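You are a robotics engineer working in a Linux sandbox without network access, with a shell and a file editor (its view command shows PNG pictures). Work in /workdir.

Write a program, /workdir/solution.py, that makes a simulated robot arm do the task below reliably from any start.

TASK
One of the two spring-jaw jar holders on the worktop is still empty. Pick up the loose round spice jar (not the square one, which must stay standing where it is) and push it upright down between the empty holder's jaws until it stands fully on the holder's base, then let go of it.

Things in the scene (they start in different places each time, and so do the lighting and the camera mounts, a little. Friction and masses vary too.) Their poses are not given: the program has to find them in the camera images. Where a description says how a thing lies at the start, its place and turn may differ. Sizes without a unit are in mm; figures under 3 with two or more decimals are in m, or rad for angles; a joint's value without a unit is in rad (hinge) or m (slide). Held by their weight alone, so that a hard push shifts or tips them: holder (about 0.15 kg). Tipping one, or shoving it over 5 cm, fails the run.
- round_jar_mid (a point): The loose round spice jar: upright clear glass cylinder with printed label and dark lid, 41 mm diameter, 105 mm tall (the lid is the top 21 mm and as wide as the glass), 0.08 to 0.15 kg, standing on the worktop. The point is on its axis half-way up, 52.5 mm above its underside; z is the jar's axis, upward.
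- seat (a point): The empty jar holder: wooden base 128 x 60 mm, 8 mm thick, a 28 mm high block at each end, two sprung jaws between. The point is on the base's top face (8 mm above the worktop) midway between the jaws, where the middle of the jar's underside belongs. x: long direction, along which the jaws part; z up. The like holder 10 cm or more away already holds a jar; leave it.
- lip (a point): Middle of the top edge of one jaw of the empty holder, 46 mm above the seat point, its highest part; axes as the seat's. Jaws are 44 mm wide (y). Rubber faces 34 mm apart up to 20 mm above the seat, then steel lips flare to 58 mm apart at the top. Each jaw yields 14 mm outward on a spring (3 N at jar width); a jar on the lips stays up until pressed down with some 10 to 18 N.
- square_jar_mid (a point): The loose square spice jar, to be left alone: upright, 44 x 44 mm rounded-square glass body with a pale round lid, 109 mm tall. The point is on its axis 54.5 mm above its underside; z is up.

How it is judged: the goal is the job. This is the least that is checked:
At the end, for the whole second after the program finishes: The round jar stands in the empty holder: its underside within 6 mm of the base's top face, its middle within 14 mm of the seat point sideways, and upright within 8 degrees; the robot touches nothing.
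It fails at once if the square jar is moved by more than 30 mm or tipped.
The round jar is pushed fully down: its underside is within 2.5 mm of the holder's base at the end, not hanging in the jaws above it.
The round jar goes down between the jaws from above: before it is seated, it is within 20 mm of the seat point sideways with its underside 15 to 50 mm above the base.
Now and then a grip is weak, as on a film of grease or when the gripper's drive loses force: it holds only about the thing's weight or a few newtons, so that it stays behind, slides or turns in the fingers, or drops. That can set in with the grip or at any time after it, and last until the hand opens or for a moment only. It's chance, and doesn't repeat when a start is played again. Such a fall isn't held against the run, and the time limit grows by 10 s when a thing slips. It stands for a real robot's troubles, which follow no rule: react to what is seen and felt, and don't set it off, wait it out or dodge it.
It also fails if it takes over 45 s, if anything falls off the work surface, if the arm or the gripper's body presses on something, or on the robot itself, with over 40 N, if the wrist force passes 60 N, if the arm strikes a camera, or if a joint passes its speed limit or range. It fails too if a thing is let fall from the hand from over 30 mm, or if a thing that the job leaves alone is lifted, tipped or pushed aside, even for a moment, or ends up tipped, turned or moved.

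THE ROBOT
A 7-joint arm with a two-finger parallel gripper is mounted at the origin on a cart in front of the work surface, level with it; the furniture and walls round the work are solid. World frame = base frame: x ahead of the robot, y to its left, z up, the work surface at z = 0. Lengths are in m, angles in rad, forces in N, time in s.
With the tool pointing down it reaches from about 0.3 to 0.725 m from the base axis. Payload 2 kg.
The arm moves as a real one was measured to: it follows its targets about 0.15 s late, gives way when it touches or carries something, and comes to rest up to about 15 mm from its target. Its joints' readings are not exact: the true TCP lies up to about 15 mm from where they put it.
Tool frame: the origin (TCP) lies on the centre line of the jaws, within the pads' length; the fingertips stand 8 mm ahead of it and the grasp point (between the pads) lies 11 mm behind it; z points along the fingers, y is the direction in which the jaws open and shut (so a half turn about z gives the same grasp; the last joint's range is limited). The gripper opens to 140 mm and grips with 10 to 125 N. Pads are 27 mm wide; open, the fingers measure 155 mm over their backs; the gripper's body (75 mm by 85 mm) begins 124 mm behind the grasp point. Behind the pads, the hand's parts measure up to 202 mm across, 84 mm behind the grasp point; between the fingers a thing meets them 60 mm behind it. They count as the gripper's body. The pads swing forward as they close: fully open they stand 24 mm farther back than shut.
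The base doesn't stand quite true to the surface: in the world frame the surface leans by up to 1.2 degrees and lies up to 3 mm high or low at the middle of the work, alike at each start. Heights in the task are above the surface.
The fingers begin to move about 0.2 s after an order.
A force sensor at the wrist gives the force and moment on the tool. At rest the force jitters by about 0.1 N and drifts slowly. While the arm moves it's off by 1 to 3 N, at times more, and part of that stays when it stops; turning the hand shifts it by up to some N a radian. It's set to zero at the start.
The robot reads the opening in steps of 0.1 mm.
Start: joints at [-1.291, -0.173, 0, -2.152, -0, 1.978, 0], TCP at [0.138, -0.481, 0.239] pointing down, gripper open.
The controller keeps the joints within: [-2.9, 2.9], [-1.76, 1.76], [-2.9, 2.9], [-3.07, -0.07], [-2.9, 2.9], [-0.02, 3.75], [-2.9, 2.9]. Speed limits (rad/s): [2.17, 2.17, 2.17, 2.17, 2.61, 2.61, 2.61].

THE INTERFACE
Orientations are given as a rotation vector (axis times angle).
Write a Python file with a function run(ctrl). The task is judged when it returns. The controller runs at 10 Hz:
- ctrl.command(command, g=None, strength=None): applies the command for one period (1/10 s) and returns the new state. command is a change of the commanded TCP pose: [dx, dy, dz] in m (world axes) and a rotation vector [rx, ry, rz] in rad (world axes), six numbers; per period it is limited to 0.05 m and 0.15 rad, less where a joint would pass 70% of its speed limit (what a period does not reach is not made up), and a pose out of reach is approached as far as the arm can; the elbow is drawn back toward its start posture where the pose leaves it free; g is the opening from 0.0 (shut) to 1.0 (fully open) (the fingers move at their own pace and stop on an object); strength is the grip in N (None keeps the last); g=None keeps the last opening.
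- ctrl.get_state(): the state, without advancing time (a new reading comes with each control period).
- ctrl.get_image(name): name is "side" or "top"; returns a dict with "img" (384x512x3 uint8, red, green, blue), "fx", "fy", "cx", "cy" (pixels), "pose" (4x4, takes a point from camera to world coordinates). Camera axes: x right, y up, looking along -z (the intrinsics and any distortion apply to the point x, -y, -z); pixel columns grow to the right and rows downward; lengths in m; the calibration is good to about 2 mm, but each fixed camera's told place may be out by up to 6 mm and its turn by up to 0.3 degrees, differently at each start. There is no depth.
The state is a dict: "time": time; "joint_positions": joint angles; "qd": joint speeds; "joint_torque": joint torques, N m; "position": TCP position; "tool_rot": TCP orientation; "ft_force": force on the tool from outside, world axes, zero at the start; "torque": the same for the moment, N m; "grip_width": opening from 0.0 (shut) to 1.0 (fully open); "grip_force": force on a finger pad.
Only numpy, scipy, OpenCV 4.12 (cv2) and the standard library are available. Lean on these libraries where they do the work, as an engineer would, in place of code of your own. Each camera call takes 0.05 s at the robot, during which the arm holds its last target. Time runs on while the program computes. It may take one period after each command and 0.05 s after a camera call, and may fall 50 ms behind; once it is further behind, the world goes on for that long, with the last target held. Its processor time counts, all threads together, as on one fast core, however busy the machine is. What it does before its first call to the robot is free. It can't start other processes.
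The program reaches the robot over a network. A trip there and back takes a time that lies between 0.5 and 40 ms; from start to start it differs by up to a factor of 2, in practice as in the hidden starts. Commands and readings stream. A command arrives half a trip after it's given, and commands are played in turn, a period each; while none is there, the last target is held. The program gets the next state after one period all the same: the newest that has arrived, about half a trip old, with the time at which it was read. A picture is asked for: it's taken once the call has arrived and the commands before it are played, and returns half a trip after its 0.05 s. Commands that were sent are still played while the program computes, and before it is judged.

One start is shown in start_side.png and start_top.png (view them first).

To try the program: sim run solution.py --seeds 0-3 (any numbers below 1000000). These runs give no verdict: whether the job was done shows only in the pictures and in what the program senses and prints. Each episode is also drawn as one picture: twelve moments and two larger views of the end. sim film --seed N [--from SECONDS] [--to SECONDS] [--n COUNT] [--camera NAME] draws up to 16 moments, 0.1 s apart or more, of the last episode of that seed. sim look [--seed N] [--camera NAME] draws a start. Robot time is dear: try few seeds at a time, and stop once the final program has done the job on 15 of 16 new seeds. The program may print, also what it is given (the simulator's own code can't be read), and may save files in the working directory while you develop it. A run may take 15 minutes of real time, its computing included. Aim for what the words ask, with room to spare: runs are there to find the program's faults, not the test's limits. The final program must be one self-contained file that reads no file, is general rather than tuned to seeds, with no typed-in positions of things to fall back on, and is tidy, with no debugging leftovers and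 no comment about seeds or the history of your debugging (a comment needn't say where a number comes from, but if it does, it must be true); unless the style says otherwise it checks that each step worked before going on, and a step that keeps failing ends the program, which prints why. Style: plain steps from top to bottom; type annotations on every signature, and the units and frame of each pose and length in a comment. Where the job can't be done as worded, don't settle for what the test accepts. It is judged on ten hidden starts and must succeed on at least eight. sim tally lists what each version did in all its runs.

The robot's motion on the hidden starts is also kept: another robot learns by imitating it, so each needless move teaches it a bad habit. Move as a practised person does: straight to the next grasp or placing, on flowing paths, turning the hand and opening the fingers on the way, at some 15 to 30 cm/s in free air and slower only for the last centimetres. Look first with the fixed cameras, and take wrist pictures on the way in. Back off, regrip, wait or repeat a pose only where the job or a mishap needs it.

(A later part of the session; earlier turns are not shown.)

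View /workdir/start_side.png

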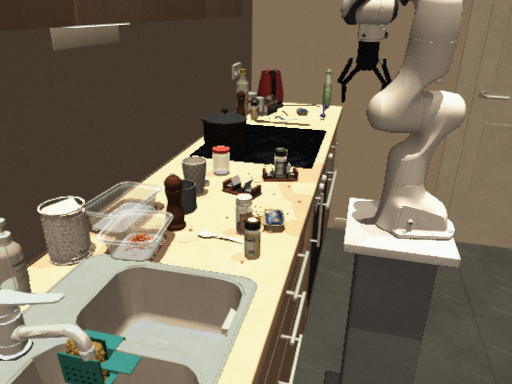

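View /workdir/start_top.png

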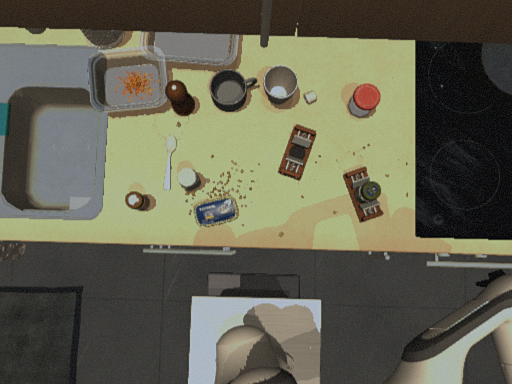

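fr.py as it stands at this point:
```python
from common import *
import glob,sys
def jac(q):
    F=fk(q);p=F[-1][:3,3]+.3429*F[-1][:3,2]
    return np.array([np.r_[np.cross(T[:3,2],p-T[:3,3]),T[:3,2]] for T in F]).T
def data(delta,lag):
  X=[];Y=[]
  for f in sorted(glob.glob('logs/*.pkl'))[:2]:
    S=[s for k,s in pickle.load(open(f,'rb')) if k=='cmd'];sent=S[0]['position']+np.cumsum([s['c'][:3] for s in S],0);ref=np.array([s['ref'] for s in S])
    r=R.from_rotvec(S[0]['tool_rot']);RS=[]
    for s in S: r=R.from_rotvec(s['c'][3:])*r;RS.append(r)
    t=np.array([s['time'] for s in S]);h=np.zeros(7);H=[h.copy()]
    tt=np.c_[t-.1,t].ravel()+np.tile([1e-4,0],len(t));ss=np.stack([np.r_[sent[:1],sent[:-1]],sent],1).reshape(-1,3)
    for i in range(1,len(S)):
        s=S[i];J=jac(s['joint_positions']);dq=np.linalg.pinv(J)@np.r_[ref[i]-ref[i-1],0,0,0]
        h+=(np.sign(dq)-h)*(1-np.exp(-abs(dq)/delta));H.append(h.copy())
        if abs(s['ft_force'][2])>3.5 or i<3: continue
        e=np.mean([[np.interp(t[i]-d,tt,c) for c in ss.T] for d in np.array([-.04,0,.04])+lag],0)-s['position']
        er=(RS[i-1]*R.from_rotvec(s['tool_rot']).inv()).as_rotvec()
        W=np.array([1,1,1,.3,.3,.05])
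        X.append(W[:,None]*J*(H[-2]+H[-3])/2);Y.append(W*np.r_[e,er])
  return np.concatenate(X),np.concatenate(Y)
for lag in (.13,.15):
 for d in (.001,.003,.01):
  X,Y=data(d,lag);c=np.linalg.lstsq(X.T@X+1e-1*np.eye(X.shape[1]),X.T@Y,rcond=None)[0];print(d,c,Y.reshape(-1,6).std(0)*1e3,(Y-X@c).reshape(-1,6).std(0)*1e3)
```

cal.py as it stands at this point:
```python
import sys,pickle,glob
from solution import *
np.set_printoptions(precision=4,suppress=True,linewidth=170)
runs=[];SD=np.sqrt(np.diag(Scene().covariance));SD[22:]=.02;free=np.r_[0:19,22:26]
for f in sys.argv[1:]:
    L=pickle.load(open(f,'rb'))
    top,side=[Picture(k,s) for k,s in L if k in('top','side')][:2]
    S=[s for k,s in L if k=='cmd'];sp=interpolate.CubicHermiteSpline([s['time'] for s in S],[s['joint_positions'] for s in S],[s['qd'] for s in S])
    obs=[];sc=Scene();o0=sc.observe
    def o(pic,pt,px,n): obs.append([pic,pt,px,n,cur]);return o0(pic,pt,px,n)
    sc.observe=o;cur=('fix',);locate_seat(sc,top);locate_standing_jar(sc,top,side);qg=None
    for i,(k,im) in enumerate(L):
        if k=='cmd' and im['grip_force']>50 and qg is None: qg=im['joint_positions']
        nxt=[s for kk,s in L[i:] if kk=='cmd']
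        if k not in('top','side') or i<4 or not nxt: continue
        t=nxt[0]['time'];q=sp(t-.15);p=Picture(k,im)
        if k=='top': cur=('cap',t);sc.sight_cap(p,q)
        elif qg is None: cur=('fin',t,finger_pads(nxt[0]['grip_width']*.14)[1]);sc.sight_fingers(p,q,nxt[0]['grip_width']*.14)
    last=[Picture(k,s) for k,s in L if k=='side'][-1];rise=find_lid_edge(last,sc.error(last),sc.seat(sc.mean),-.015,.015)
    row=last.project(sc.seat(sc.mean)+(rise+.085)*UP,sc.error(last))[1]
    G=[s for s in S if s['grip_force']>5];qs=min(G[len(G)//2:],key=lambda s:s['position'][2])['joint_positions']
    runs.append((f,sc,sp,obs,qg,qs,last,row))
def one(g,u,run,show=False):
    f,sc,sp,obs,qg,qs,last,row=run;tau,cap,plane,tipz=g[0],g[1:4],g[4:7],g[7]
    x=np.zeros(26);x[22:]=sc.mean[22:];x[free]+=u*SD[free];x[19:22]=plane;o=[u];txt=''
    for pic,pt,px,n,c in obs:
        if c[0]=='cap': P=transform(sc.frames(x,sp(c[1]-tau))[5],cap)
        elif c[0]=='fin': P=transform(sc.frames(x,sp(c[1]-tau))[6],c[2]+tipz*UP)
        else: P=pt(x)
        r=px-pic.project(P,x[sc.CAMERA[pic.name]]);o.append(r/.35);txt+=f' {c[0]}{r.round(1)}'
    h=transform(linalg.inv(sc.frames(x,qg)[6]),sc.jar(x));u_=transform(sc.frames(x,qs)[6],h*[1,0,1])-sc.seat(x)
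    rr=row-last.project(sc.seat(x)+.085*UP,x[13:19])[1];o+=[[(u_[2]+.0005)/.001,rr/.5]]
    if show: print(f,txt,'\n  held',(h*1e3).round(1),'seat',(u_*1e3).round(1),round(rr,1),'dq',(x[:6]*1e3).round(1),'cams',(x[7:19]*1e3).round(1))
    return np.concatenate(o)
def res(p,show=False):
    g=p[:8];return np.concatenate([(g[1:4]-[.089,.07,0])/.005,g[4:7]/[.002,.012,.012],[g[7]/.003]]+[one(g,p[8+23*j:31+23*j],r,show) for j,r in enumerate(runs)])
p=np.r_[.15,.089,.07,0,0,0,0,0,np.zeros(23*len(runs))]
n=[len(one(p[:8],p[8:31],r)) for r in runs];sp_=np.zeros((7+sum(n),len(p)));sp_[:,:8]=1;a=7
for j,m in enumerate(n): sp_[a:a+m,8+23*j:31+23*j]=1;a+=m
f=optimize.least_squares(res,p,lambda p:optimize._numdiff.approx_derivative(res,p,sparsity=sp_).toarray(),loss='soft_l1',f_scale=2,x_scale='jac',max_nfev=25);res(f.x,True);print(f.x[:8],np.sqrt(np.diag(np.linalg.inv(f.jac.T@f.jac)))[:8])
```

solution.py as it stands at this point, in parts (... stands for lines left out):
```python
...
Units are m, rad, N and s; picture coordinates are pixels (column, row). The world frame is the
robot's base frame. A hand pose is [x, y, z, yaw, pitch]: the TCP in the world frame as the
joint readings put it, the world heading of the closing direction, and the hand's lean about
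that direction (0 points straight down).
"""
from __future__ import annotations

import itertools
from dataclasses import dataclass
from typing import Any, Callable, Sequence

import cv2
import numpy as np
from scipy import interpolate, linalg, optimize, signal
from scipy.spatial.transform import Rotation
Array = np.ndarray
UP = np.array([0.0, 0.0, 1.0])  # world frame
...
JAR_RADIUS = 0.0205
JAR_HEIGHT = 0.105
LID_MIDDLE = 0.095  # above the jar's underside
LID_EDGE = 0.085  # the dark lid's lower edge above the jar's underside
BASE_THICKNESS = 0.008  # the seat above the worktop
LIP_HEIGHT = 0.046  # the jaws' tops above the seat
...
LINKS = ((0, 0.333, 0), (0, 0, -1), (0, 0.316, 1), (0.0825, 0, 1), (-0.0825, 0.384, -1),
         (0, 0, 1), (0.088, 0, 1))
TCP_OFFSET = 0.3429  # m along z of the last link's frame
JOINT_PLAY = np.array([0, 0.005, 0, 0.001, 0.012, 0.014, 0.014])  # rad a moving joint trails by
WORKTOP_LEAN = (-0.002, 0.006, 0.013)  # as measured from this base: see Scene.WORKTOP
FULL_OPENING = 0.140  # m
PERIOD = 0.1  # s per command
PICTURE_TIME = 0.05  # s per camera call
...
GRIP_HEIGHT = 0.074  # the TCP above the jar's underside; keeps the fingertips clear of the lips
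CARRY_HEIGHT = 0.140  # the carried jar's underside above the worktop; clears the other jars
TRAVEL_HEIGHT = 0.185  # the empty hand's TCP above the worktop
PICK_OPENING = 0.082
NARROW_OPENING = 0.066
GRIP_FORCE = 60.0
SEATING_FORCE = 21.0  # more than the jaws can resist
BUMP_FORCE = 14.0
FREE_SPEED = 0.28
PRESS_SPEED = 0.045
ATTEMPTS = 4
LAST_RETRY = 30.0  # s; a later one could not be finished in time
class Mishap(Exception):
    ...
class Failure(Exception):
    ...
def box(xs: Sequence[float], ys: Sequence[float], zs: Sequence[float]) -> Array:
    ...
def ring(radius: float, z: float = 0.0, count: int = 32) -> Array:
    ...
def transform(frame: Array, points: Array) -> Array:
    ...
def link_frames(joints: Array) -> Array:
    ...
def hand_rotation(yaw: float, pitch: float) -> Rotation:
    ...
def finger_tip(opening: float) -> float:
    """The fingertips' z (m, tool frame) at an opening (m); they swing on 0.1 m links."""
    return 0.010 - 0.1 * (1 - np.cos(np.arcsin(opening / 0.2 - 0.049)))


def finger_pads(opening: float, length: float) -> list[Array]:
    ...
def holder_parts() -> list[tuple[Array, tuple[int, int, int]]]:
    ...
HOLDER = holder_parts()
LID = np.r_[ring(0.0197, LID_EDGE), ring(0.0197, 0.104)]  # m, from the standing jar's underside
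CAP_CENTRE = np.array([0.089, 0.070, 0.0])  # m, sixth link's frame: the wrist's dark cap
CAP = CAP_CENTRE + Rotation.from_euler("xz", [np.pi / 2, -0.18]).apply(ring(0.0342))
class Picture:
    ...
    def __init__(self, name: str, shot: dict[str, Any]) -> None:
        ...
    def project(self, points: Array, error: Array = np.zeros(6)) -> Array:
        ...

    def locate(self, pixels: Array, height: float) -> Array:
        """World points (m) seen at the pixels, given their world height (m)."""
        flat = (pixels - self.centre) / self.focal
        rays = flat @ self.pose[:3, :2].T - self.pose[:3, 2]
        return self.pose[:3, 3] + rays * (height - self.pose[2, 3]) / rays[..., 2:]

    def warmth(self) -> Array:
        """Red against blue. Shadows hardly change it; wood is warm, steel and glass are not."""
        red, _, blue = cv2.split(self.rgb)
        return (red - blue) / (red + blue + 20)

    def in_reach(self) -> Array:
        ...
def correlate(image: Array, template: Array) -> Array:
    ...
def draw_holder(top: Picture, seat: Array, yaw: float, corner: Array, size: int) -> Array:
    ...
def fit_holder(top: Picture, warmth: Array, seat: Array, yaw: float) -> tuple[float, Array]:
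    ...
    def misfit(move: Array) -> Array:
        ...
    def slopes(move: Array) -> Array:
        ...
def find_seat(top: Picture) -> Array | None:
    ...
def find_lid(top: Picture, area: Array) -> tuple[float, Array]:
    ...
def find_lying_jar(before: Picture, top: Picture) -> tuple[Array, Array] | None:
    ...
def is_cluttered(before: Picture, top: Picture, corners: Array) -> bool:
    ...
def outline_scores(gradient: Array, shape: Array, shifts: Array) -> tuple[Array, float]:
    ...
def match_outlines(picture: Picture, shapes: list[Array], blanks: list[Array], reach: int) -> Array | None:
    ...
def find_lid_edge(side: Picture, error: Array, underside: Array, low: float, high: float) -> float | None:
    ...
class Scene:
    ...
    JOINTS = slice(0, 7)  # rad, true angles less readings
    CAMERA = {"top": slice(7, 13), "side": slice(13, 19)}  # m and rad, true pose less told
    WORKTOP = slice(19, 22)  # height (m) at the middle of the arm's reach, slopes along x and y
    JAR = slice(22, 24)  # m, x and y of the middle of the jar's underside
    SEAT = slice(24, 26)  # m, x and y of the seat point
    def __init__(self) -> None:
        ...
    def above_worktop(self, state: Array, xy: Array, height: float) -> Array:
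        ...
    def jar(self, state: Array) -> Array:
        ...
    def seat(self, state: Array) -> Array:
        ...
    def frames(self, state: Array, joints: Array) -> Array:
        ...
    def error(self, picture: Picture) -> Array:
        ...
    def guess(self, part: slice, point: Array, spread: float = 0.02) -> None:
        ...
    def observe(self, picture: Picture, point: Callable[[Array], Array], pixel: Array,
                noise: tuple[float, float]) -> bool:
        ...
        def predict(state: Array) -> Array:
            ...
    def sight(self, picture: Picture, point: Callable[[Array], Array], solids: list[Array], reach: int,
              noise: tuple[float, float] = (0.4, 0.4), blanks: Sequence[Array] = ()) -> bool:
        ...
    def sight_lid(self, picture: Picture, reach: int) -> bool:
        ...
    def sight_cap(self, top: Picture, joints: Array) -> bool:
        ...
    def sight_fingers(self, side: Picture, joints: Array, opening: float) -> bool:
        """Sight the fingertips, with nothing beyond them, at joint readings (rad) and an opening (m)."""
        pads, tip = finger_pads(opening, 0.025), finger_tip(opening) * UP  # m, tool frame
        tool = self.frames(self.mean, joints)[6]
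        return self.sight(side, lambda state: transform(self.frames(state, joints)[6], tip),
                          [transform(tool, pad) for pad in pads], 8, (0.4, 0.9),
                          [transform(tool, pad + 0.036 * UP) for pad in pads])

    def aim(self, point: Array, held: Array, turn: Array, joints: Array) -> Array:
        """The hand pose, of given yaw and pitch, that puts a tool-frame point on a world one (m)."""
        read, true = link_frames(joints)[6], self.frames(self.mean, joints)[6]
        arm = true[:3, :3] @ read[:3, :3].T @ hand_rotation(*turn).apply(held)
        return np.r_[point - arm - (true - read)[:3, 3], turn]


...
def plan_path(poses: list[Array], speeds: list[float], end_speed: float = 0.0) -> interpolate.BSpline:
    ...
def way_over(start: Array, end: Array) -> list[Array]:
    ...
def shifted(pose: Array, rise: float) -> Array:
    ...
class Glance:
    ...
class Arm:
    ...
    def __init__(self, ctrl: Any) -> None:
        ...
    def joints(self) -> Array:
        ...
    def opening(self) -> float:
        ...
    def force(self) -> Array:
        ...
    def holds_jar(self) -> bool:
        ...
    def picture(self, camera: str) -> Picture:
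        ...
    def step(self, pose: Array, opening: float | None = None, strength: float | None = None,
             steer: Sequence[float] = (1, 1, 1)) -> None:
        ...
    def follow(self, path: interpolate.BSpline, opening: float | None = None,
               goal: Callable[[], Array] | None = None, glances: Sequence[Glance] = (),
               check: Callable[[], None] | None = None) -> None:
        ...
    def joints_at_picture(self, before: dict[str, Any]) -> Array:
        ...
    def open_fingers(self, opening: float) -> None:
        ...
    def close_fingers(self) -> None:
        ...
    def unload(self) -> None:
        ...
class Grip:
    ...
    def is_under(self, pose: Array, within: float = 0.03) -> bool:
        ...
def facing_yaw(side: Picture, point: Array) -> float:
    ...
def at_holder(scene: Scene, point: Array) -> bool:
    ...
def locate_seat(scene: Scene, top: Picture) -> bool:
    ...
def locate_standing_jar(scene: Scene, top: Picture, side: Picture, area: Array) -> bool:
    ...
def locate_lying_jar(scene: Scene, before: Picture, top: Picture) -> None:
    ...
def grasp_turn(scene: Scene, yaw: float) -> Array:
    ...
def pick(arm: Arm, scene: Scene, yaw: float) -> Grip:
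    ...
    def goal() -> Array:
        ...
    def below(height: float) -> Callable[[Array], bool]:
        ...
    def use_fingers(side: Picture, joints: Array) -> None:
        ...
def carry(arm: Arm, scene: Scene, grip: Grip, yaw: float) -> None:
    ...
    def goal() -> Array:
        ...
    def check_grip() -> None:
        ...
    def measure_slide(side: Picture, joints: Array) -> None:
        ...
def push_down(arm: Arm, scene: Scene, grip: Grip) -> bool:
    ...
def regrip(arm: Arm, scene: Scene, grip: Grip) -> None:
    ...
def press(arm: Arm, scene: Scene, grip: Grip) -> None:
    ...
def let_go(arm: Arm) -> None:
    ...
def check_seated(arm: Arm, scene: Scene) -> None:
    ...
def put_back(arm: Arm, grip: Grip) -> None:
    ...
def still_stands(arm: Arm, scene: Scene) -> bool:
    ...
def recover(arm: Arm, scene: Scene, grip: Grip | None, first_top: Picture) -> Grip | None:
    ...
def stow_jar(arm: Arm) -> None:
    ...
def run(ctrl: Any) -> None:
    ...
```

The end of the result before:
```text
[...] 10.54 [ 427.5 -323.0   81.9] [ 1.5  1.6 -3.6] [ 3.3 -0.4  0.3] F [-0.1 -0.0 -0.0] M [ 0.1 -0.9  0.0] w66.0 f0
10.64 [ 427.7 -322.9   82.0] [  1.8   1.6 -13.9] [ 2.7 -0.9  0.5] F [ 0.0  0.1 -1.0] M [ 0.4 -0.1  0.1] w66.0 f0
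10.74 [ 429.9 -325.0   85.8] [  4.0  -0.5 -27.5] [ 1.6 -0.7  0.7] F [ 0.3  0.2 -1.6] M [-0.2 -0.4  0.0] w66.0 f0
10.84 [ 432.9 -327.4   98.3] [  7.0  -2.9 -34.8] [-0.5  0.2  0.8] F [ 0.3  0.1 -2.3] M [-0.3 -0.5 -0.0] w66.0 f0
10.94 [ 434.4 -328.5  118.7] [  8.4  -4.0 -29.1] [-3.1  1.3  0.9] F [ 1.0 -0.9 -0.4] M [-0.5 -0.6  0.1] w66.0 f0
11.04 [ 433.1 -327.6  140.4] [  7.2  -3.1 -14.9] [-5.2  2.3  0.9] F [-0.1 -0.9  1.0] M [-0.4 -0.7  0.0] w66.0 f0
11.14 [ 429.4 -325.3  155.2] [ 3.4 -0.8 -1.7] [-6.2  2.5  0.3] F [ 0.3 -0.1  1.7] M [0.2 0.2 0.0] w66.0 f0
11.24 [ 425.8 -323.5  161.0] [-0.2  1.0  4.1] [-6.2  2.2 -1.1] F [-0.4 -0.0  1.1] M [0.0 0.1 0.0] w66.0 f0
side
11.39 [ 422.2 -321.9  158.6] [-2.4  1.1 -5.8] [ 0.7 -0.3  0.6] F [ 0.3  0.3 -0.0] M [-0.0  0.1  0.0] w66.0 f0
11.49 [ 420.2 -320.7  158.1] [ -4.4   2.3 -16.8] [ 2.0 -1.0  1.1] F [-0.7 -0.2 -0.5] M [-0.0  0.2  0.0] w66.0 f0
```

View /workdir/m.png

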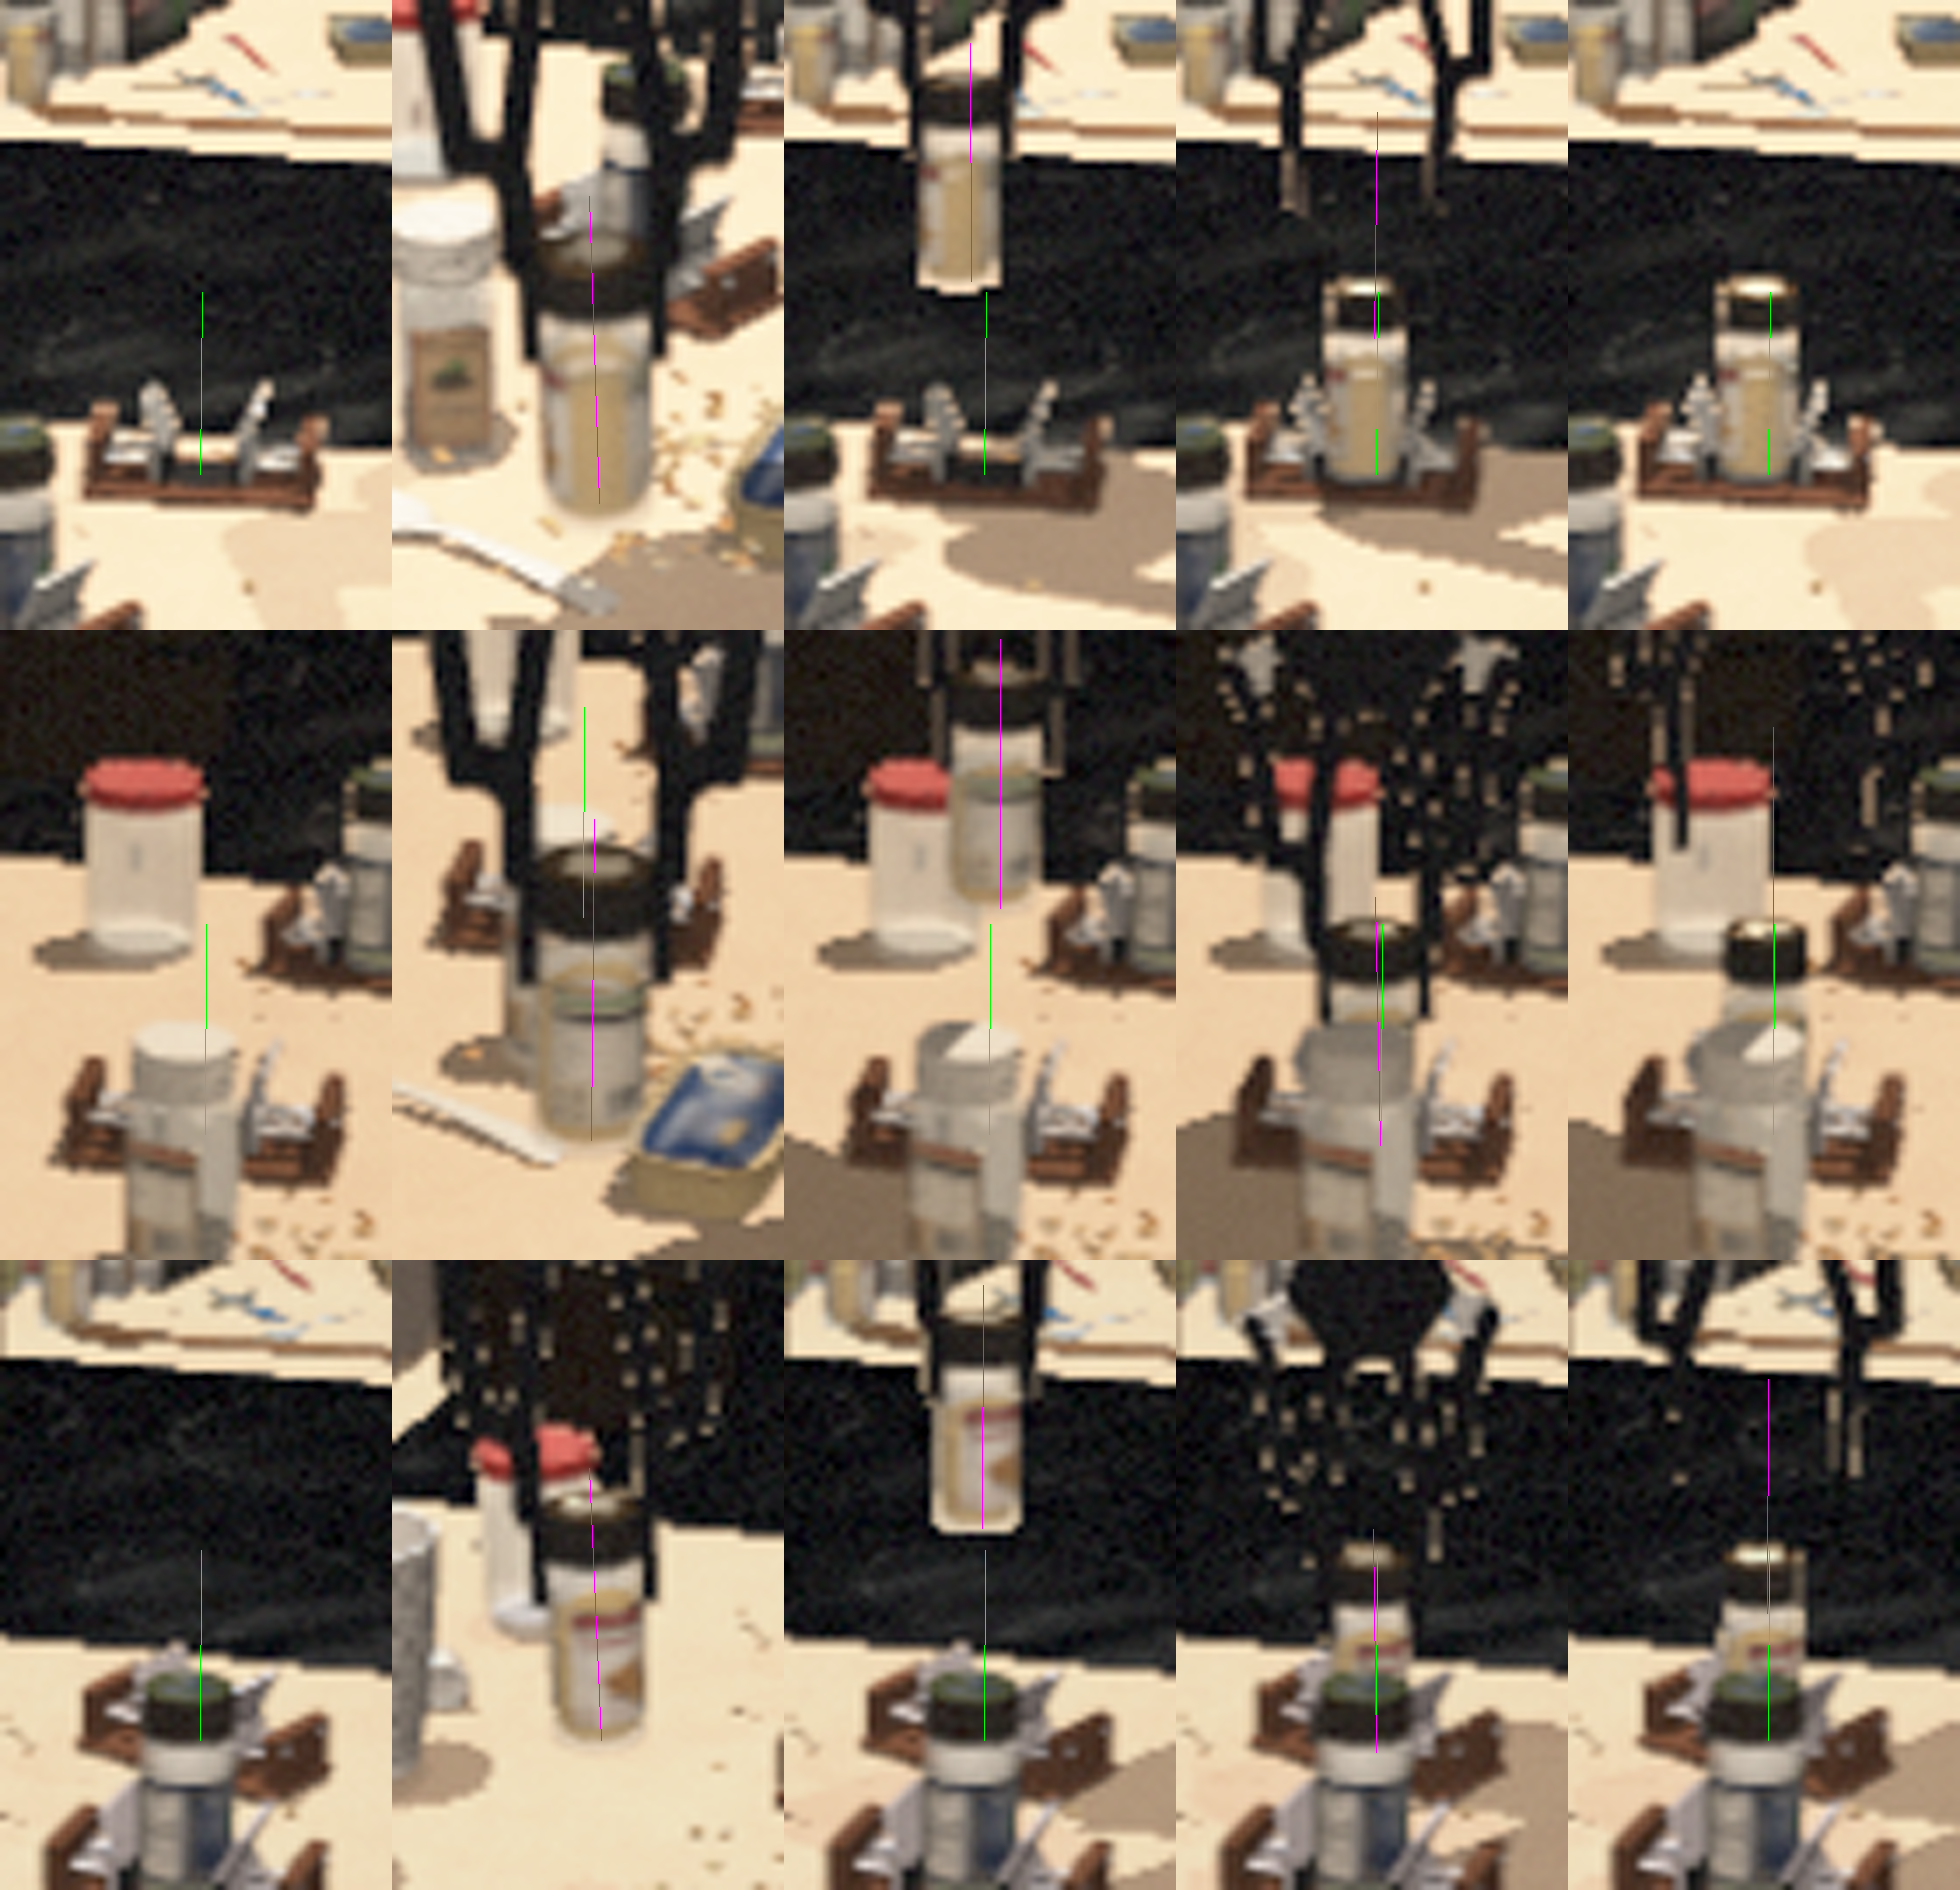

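```bash
cd /workdir; python3 - <<'E'
s=open('solution.py').read()
def rep(a,b):
    global s
    assert s.count(a)==1,(s.count(a),a); s=s.replace(a,b)
rep('''    def aim(self''','''    def sight_held_jar(self, side: Picture, joints: Array, underside: Array) -> bool:
        """Sight the pale glass between the lid and the pads; the underside is in the tool frame (m)."""
        def point(state: Array) -> Array:
            return transform(self.frames(state, joints)[6], underside) + LID_EDGE * UP

        glass = np.r_[ring(0.0197, -0.004), ring(0.0197, -0.016)] + point(self.mean)  # m, world
        return self.sight(side.negative(), point, [glass], 4, (0.3, 3.0))

    def aim(self''')
rep('''    def warmth(self)''','''    def negative(self) -> Picture:
        """The picture with light and dark swapped."""
        negative = copy.copy(self)
        negative.gray = 255 - self.gray
        return negative

    def warmth(self)''')
rep("import itertools","import copy\nimport itertools")
open('solution.py','w').write(s)
s=open('cal.py').read()
s=s.replace("if k=='cmd' and im['grip_force']>50 and qg is None: qg=im['joint_positions']","if k=='cmd' and im['grip_force']>50 and qg is None: qg=im['joint_positions'];held=transform(linalg.inv(sc.frames(sc.mean,qg)[6]),sc.jar(sc.mean))*[1,0,1]")
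s=s.replace("    last=[P","""        elif nxt[0]['grip_force']>5 and abs(nxt[0]['ft_force'][2])<4: cur=('held',t,held);sc.sight_held_jar(p,q,held)
    last=[P""")
s=s.replace("        else: P=pt(x)","        elif c[0]=='held': P=transform(sc.frames(x,sp(c[1]-tau))[6],c[2])+LID_EDGE*UP\n        else: P=pt(x)")
s=s.replace("o.append(r/.35)","o.append(r/([.35,3] if c[0]=='held' else [.35,.7] if c[0]=='fin' else .35))")
s=s.replace("o0(pic,pt,px,n)\n","(o0(pic,pt,px,n) if cur[0]!='held' else print('%.1f:%.1f'%(cur[1],(px-pic.project(pt(sc.mean),sc.error(pic)))[0]),end=' '))\n")
s=s.replace("    runs.append","    print()\n    runs.append").replace("if k=='top': cur","if k=='top' and t<10.5: cur").replace("elif qg is None:","elif k=='top': pass\n        elif qg is None:")
open('cal.py','w').write(s)
E
python3 cal.py logs/21369192.pkl logs/21378823.pkl logs/217*.pkl logs/22453416.pkl
```

```text
Traceback (most recent call last):
  File "/workdir/cal.py", line 11, in <module>
    sc.observe=o;cur=('fix',);locate_seat(sc,top);locate_standing_jar(sc,top,side);qg=None
                                                  ~~~~~~~~~~~~~~~~~~~^^^^^^^^^^^^^
TypeError: locate_standing_jar() missing 1 required positional argument: 'area'
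```

```bash
cd /workdir; sed -i 's/locate_standing_jar(sc,top,side)/locate_standing_jar(sc,top,side,top.in_reach())/' cal.py t5.py; python3 cal.py logs/21369192.pkl logs/21378823.pkl logs/217*.pkl logs/22453416.pkl
```

```text
Traceback (most recent call last):
  File "/workdir/cal.py", line 19, in <module>
    elif qg is None: cur=('fin',t,finger_pads(nxt[0]['grip_width']*.14)[1]);sc.sight_fingers(p,q,nxt[0]['grip_width']*.14)
                                  ~~~~~~~~~~~^^^^^^^^^^^^^^^^^^^^^^^^^^
TypeError: finger_pads() missing 1 required positional argument: 'length'
```

```bash
cd /workdir; sed -i "s/finger_pads(nxt\[0\]\['grip_width'\]\*.14)\[1\]/finger_tip(nxt[0]['grip_width']*.14)*UP/" cal.py; python3 cal.py logs/21369192.pkl logs/21378823.pkl logs/217*.pkl logs/22453416.pkl
```

```text
6.0:0.0 6.4:0.4 6.8:0.4 7.4:-0.4 8.0:-1.4 8.8:-0.8 
6.1:-0.2 6.6:0.4 7.0:0.7 7.6:-0.8 9.3:-1.7 10.0:-1.1 
5.2:0.1 6.6:-2.1 
5.9:0.6 7.4:-1.3 
5.2:0.1 5.8:-0.5 
5.3:0.1 6.8:-1.2 
5.9:0.4 7.3:-0.5 
5.3:0.3 6.6:-0.2 
5.7:-0.2 7.8:-1.4 
logs/21369192.pkl  fix[-0.  0.] fix[0.1 0.1] fix[-0.1  0.1] cap[-0.1  0.1] cap[-0.1 -0.2] cap[-0.4 -0.1] fin[-0.1  0.1] fin[0.1 0.3] fin[0.  0.2] fin[ 0.1 -0.4] cap[ 0.1 -0. ] held[-0.1  1.4] held[0.3 1.4] held[0.3 1.7] held[-0.1  1.6] cap[ 0.1 -0. ] held[-0.6  1.4] held[-0.   1.3] cap[0.3 0.1] 
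  held [ 9.5  1.  77.9] seat [ 3.3  1.5 -0.3] -0.2 dq [  1.5   1.9   6.5  -6.5  14.1 -11. ] cams [-2.7 -1.4 -1.  -0.3  0.5  1.9  0.7 -0.9  5.3 -3.3 -1.9 -1.2]
logs/21378823.pkl  fix[-0. -0.] fix[0.  0.1] fix[-0.1 -0. ] cap[ 0.1 -0. ] cap[ 0.  -0.3] cap[-0.2  0.1] fin[-0.1 -0.1] fin[0. 0.] fin[ 0.1 -0.5] fin[0.2 0.3] cap[ 0.1 -0.1] held[-0.3 -0.2] held[ 0.3 -0.4] held[0.6 3.6] held[-0.6  2. ] cap[0.  0.3] held[-0.3  0.6] held[0.2 0.1] cap[-0.1  0. ] 
  held [ 9.6  1.4 76.7] seat [ 7.3  6.1 -3.7] 0.0 dq [ 2.4  0.3  6.2 -9.7  7.5 -6.3] cams [ 2.2 -3.9  1.1 -2.4 -1.7  1.5  1.   0.9  0.4  0.2 -1.3 -0.4]
logs/21761877.pkl  fix[-0.  0.] fix[0. 0.] fix[-0.  0.] cap[-0.1 -0.2] fin[ 0.1 -0.8] fin[0.1 1.2] held[0.1 1.4] cap[0.1 0.2] held[-0.5  0.5] 
  held [ 5.7  0.5 72.9] seat [ 1.7  2.8 -0.4] -0.1 dq [ 0.2  3.3  5.5 -7.6 10.9 -6.3] cams [ 0.6  0.6 -0.6  0.1 -0.5  2.   0.3 -0.4  1.5 -1.  -0.8 -1.9]
logs/21764533.pkl  fix[-0.1  0. ] fix[0.1 0.1] fix[-0.1  0.1] cap[-0.1 -0. ] fin[0.1 0.2] fin[-0.2  0.1] held[0.3 1. ] cap[ 0.1 -0.1] held[-0.2  0.7] 
  held [ 4.6  0.3 72.2] seat [ 3.1  1.1 -1.1] -0.5 dq [ 5.2  5.5  3.5 -2.6  9.  -9.8] cams [ 1.2  2.6 -1.5  1.3 -2.1 -0.2 -1.2 -0.5 -0.5  1.3  0.9 -1.8]
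logs/21765979.pkl  fix[-0.  0.] fix[0.1 0. ] fix[-0.   0.2] cap[ 0.1 -0.1] fin[ 0.  -0.3] fin[0.2 0.1] held[0.1 0.8] cap[-0.1  0.1] held[-0.2  0.1] 
  held [ 4.   1.5 71.7] seat [ 1.6  1.1 -0.7] -0.4 dq [  4.4   0.4   5.9 -11.5  -0.1  -3.4] cams [ 2.4  0.5  0.8  0.7 -1.7 -0.2  1.  -0.3  1.2 -0.7 -0.9  0.4]
logs/21775648.pkl  fix[ 0. -0.] fix[-0.  0.] fix[-0. -0.] cap[0.2 0.1] fin[ 0.1 -0.2] fin[-0.1 -0.4] held[0.1 2.4] cap[-0.2 -0.1] held[-0.2 -0. ] 
  held [ 5.   0.2 70. ] seat [2.6 1.6 0. ] 0.2 dq [  5.6   2.9   3.2 -15.3   3.7   4.8] cams [ 3.   1.2  4.9  0.7 -2.3 -0.5 -4.2  0.5 -2.   1.2  1.7 -4.2]
logs/21791171.pkl  fix[-0.  0.] fix[0.  0.1] fix[-0.1 -0. ] cap[-0.  -0.1] fin[-0.3 -0.3] fin[0.1 0.3] held[0.2 3.5] cap[-0.   0.1] held[-0.   0.8] 
  held [ 4.9 -0.8 70.2] seat [ 0.5  0.  -0.8] -0.0 dq [ 6.5  7.9  7.6 -6.7  1.8 -2.9] cams [ 1.3 -2.8  0.4 -1.3 -1.5 -0.2 -1.5 -0.8  0.8 -0.7  0.5 -1.3]
logs/21794033.pkl  fix[0. 0.] fix[-0. -0.] fix[ 0.1 -0. ] cap[0.1 0.3] fin[-0.1  0.3] fin[-0.  -0.2] held[0.1 0.8] cap[-0.  -0.2] held[0.  0.5] 
  held [ 2.3  0.9 70.9] seat [ 1.8 -0.2 -0.5] -0.0 dq [ 6.3  6.5  3.9 -8.8  0.6  0.1] cams [ 1.   1.9  0.5  1.1 -0.4 -1.3  0.8  0.4 -0.   0.1 -0.2  0.8]
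logs/22453416.pkl  fix[-0.1  0. ] fix[0.1 0. ] fix[-0.1  0.3] cap[-0. -0.] fin[ 0.  -0.2] fin[ 0.4 -0.1] held[-0.1  1.4] held[-0.1  1.1] cap[0.  0.1] 
  held [ 6.9  1.9 73.5] seat [ 4.2 -1.5  0.1] -0.7 dq [  2.6   2.3   2.7 -10.2   4.4  -4.9] cams [ 4.5  2.   1.1  1.7 -3.1  0.9  1.3 -0.7  0.2  1.8 -0.7 -0.5]
[ 0.1485  0.0891  0.07    0.003  -0.0012  0.0062  0.0127 -0.0032] [0.0009 0.001  0.0023 0.0012 0.0011 0.005  0.001  0.0012]
```

```bash
cd /workdir; sed -i 's/tip = 0.010 - 0.1/XX/; s/return 0.010 - 0.1/return 0.008 - 0.1/' solution.py; python3 - <<'E'
s=open('cal.py').read()
i=s.index("def one(")
s=s[:i]+s[i:s.index("def res(")].replace("x[19:22]=plane","x[19:22]=plane;x[:7]+=g[8:15]")+'''
G=15
def res(p,show=False):
    g=p[:G];return np.concatenate([(g[1:4]-[.089,.07,0])/[.005,.005,CZ],g[4:7]/[.002,.012,.012],[g[7]/.003],g[8:15]/.01]+[one(g,p[G+23*j:G+23+23*j],r,show) for j,r in enumerate(runs)])
for CZ,sq in ((.0005,.007),(.0005,.003),(.0005,.001),(.005,.003)):
  SD[:7]=sq
  p=np.r_[.15,.089,.07,np.zeros(12),np.zeros(23*len(runs))]
  n=[len(one(p[:G],p[G:G+23],r)) for r in runs];sp_=np.zeros((14+sum(n),len(p)));sp_[:,:G]=1;a=14
  for j,m in enumerate(n): sp_[a:a+m,G+23*j:G+23+23*j]=1;a+=m
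  f=optimize.least_squares(res,p,lambda p:optimize._numdiff.approx_derivative(res,p,sparsity=sp_).toarray(),loss='soft_l1',f_scale=2,x_scale='jac',max_nfev=12)
  sc_=np.r_[1,.005,.005,CZ,np.ones(len(p)-4)];H=f.jac.T@f.jac
  print(CZ,sq,'cost',f.cost,'neglogev',f.cost+.5*np.linalg.slogdet(H*sc_*sc_[:,None])[1]);print(f.x[:G],'\\n',np.sqrt(np.diag(np.linalg.inv(H)))[:G])
  if (CZ,sq)==(.0005,.003): res(f.x,True)
'''
open('cal2.py','w').write(s)
E
python3 cal2.py logs/21369192.pkl logs/21378823.pkl logs/217*.pkl logs/22453416.pkl | grep -v ^logs | tail -n +10
```

```text
0.0005 0.007 cost 50.58609291344035 neglogev 370.330832133674
[ 0.1493  0.0883  0.0719  0.     -0.001   0.0064  0.0126 -0.0018  0.0012  0.0028  0.0031 -0.0085  0.0168 -0.0058 -0.0012] 
 [0.001  0.0012 0.0026 0.0005 0.0012 0.005  0.0011 0.0012 0.0049 0.0035 0.0047 0.0039 0.0039 0.0046 0.01  ]
0.0005 0.003 cost 56.55312556822975 neglogev 357.0298122291777
[ 0.1495  0.088   0.0723  0.0001 -0.0008  0.007   0.0125 -0.0017 -0.0002  0.002   0.0049 -0.01    0.0177 -0.0068 -0.0012] 
 [0.001  0.0012 0.0025 0.0005 0.0012 0.0049 0.0011 0.0012 0.0043 0.0028 0.0041 0.0033 0.0031 0.004  0.01  ]
  held [ 8.1  1.2 77. ] seat [ 3.1  2.1 -0.4] -0.3 dq [-0.9  0.8  4.7 -9.8 19.8 -9.1] cams [-3.4 -1.  -1.9 -0.5  0.8  2.7  0.5 -1.1  5.3 -3.4 -1.1 -1.4]
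  held [10.1  1.2 75.9] seat [ 7.6  6.6 -3.8] 0.0 dq [ -0.4   0.7   4.8 -10.2  18.1  -7.1] cams [ 2.  -3.8  1.4 -2.8 -1.4  1.1  0.4  0.4  0.4 -0.  -0.8 -0. ]
  held [ 5.  -0.1 72.2] seat [ 1.5  3.3 -0.4] -0.0 dq [-1.5  2.1  4.4 -9.8 18.9 -7.2] cams [ 0.2  1.2 -1.   0.4 -0.2  2.1 -0.4 -0.6  1.3 -1.2 -0.4 -1.7]
  held [ 3.4  0.1 71.1] seat [ 2.8  2.4 -1.1] -0.4 dq [-0.1  2.3  4.6 -8.4 18.3 -8.2] cams [ 0.2  2.8 -3.8  1.4 -1.7 -0.7 -2.5 -0.9 -0.5  0.9  1.5 -1.7]
  held [ 6.4  0.9 71.1] seat [ 1.5  1.3 -0.7] -0.2 dq [  0.2   0.8   5.8 -10.5  16.9  -7.6] cams [ 2.1 -0.   1.1  0.8 -1.9 -0.1  0.9 -0.4  1.2 -0.9 -0.6  0.6]
  held [ 6.4 -0.6 70.5] seat [3.3 2.2 0. ] 0.3 dq [  0.3   2.9   4.8 -11.2  18.   -4.1] cams [ 3.4  1.7  7.8  0.5 -1.8 -1.1 -5.2 -0.3 -2.   0.8  2.  -3.3]
  held [ 4.5 -1.2 70.3] seat [ 0.3  2.4 -0.6] -0.2 dq [  1.8   3.2   6.9 -10.2  17.2  -6.2] cams [ 0.5 -3.4  0.  -1.5 -0.7 -1.4 -2.8 -1.5  1.1 -0.8  0.8 -1.5]
  held [ 3.7  0.2 71.1] seat [ 2.5  1.3 -0.5] -0.1 dq [ 0.3  3.3  5.2 -9.9 16.8 -5.7] cams [ 0.3  1.6  1.   0.9  0.1 -1.9 -0.2 -1.  -0.1 -0.1  0.5  1.1]
  held [ 7.2  1.3 73.1] seat [ 5.5 -0.1  0. ] -0.7 dq [ -1.6   1.8   3.6 -10.5  16.9  -6.7] cams [ 3.8  2.   2.5  1.8 -3.   0.4  0.3 -1.2 -0.   1.7 -0.2  0.5]
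0.0005 0.001 cost 72.08697198848591 neglogev 359.0870773153538
[ 0.1498  0.0888  0.0693  0.     -0.0007  0.0077  0.0126 -0.0003  0.0018  0.003   0.0016 -0.0053  0.016  -0.0084 -0.0014] 
 [0.001  0.0012 0.0025 0.0005 0.0012 0.0049 0.0011 0.0012 0.0041 0.0025 0.004  0.0031 0.003  0.0038 0.01  ]
0.005 0.003 cost 62.62344663484449 neglogev 362.53915041835916
[ 0.1494  0.0889  0.0695  0.0001 -0.0008  0.0066  0.0126 -0.0011  0.0016  0.0026  0.0015 -0.005   0.017  -0.0074 -0.0011] 
 [0.0011 0.0012 0.0025 0.002  0.0012 0.0049 0.0011 0.0013 0.0044 0.0029 0.0053 0.0033 0.0051 0.004  0.01  ]
```

```bash
cd /workdir; cat > fr.py <<'E'
from solution import *
import glob,pickle
np.set_printoptions(precision=4,suppress=True)
def data(delta):
  X=[];Y=[]
  for f in sorted(glob.glob('logs/*.pkl'))[2:]:
    S=[s for k,s in pickle.load(open(f,'rb')) if k=='cmd'];sent=S[0]['position']+np.cumsum([s['c'][:3] for s in S],0);ref=np.array([s['ref'] for s in S])
    t=np.array([s['time'] for s in S]);h=np.zeros(7);H=[h.copy()]
    tt=np.c_[t-.1,t].ravel()+np.tile([1e-4,0],len(t));ss=np.stack([np.r_[sent[:1],sent[:-1]],sent],1).reshape(-1,3)
    for i in range(1,min(len(S),105)):
        s=S[i];F=link_frames(s['joint_positions']);ax=F[:,:3,2];J=np.c_[np.cross(ax,F[6,:3,3]-F[:,:3,3]),ax].T
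        v=ref[i]-ref[i-1];dq=np.linalg.pinv(J)@np.r_[v,0,0,0]
        h+=(np.sign(dq)-h)*(1-np.exp(-abs(dq)/delta));H.append(h.copy())
        if abs(s['ft_force'][2])>3.5 or i<3: continue
        e=np.mean([[np.interp(t[i]-d,tt,c) for c in ss.T] for d in (.1,.14,.18)],0)-s['position']
        v=(ref[i]-ref[i-2])/.2;Pm=np.eye(3)-np.outer(v,v)/(v@v+.05**2)
        X.append(Pm@(J[:3]*(H[-2]+H[-3])/2)[:,:6]);Y.append(Pm@e)
  return np.concatenate(X),np.concatenate(Y)
for d in (.001,.002,.004,.008,.016):
  X,Y=data(d);c=optimize.nnls(np.r_[X,np.eye(6)*1.],np.r_[Y,np.zeros(6)])[0];print(d,c,Y.reshape(-1,3).std(0)*1e3,(Y-X@c).reshape(-1,3).std(0)*1e3,(Y-X@JOINT_PLAY[:6]).reshape(-1,3).std(0)*1e3)
E
python3 fr.py
```

```text
0.001 [0.     0.0016 0.     0.0008 0.0052 0.0133] [5.9142 2.6215 1.7894] [4.5272 2.5104 2.0045] [4.7717 2.8299 1.6747]
0.002 [0.     0.0021 0.     0.0007 0.0054 0.0142] [5.9142 2.6215 1.7894] [4.4722 2.4563 1.927 ] [4.686  2.7197 1.6404]
0.004 [0.     0.0025 0.     0.0004 0.0054 0.0149] [5.9142 2.6215 1.7894] [4.4369 2.3988 1.8703] [4.6404 2.5834 1.6248]
0.008 [0.     0.0025 0.     0.     0.0043 0.0151] [5.9142 2.6215 1.7894] [4.4488 2.3545 1.8568] [4.6691 2.4584 1.6362]
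0.016 [0.     0.0026 0.     0.     0.0017 0.0158] [5.9142 2.6215 1.7894] [4.439  2.3472 1.8709] [4.7145 2.3933 1.6697]
```

```bash
cd /workdir; sed -i 's/X.append(Pm@(J\[:3\]\*(H\[-2\]+H\[-3\])\/2)\[:,:6\])/X.append(Pm@np.c_[(J[:3]*(H[-2]+H[-3])\/2)[:,:6],(J[:3]*(np.linalg.pinv(J)@np.r_[v,0,0,0]))[:,:6],J[:3,[1,3,5]]])/; /^for d in/,$d' fr.py; cat >> fr.py <<'E'
for d in (.001,.004,.016):
  X,Y=data(d)
  for cols in (range(6),range(12),list(range(6))+[12,13,14],range(15)):
    A=X[:,list(cols)];c=np.linalg.solve(A.T@A+.05*np.eye(A.shape[1]),A.T@Y);print(d,c,(Y-A@c).reshape(-1,3).std(0)*1e3)
E
python3 fr.py
```

```text
0.001 [-0.0034  0.0015 -0.0039  0.0003  0.0039  0.013 ] [4.1722 2.7575 1.962 ]
0.001 [-0.0012  0.0002 -0.0003  0.0003  0.006   0.0074 -0.0666  0.041  -0.0085
  0.0266  0.0613  0.0694] [2.9287 2.1539 1.8768]
0.001 [-0.0035  0.0017 -0.0038  0.0008  0.0029  0.0128  0.0008  0.0025  0.003 ] [4.1294 2.5717 1.9394]
0.001 [-0.0007  0.001  -0.0008  0.0007  0.0063  0.0075 -0.0862  0.0392  0.0051
  0.0279  0.0552  0.0705  0.0019  0.0032  0.0027] [2.8796 1.9213 1.8189]
0.004 [-0.0042  0.0024 -0.0035 -0.0001  0.0056  0.0147] [4.0016 2.7103 1.8222]
0.004 [-0.0023  0.0017  0.0001 -0.001   0.0091  0.0101 -0.0654  0.0391 -0.0075
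  0.0333  0.0485  0.0647] [2.7029 1.9874 1.8162]
0.004 [-0.0043  0.0027 -0.0031  0.0007  0.0045  0.0145 -0.0005  0.0006  0.0047] [3.9516 2.5486 1.8015]
0.004 [-0.0021  0.0025 -0.0002 -0.0001  0.009   0.0099 -0.0835  0.037   0.0044
  0.0322  0.0416  0.0663 -0.0006 -0.0001  0.0059] [2.6432 1.8334 1.7284]
0.016 [-0.0056  0.0026 -0.002  -0.0007  0.0068  0.0155] [4.0394 2.6343 1.824 ]
0.016 [-0.004   0.0024  0.0006 -0.0027  0.0104  0.0109 -0.0563  0.039  -0.0058
  0.0401  0.0339  0.0672] [2.4798 1.8775 1.8418]
0.016 [-0.006   0.0033 -0.0008  0.0012  0.006   0.0162 -0.0041 -0.0035  0.0087] [3.9754 2.4708 1.7721]
0.016 [-0.0046  0.0037  0.0015 -0.001   0.011   0.0118 -0.0723  0.0359  0.003
  0.0372  0.0223  0.0667 -0.0061 -0.007   0.0125] [2.4463 1.7746 1.6386]
```

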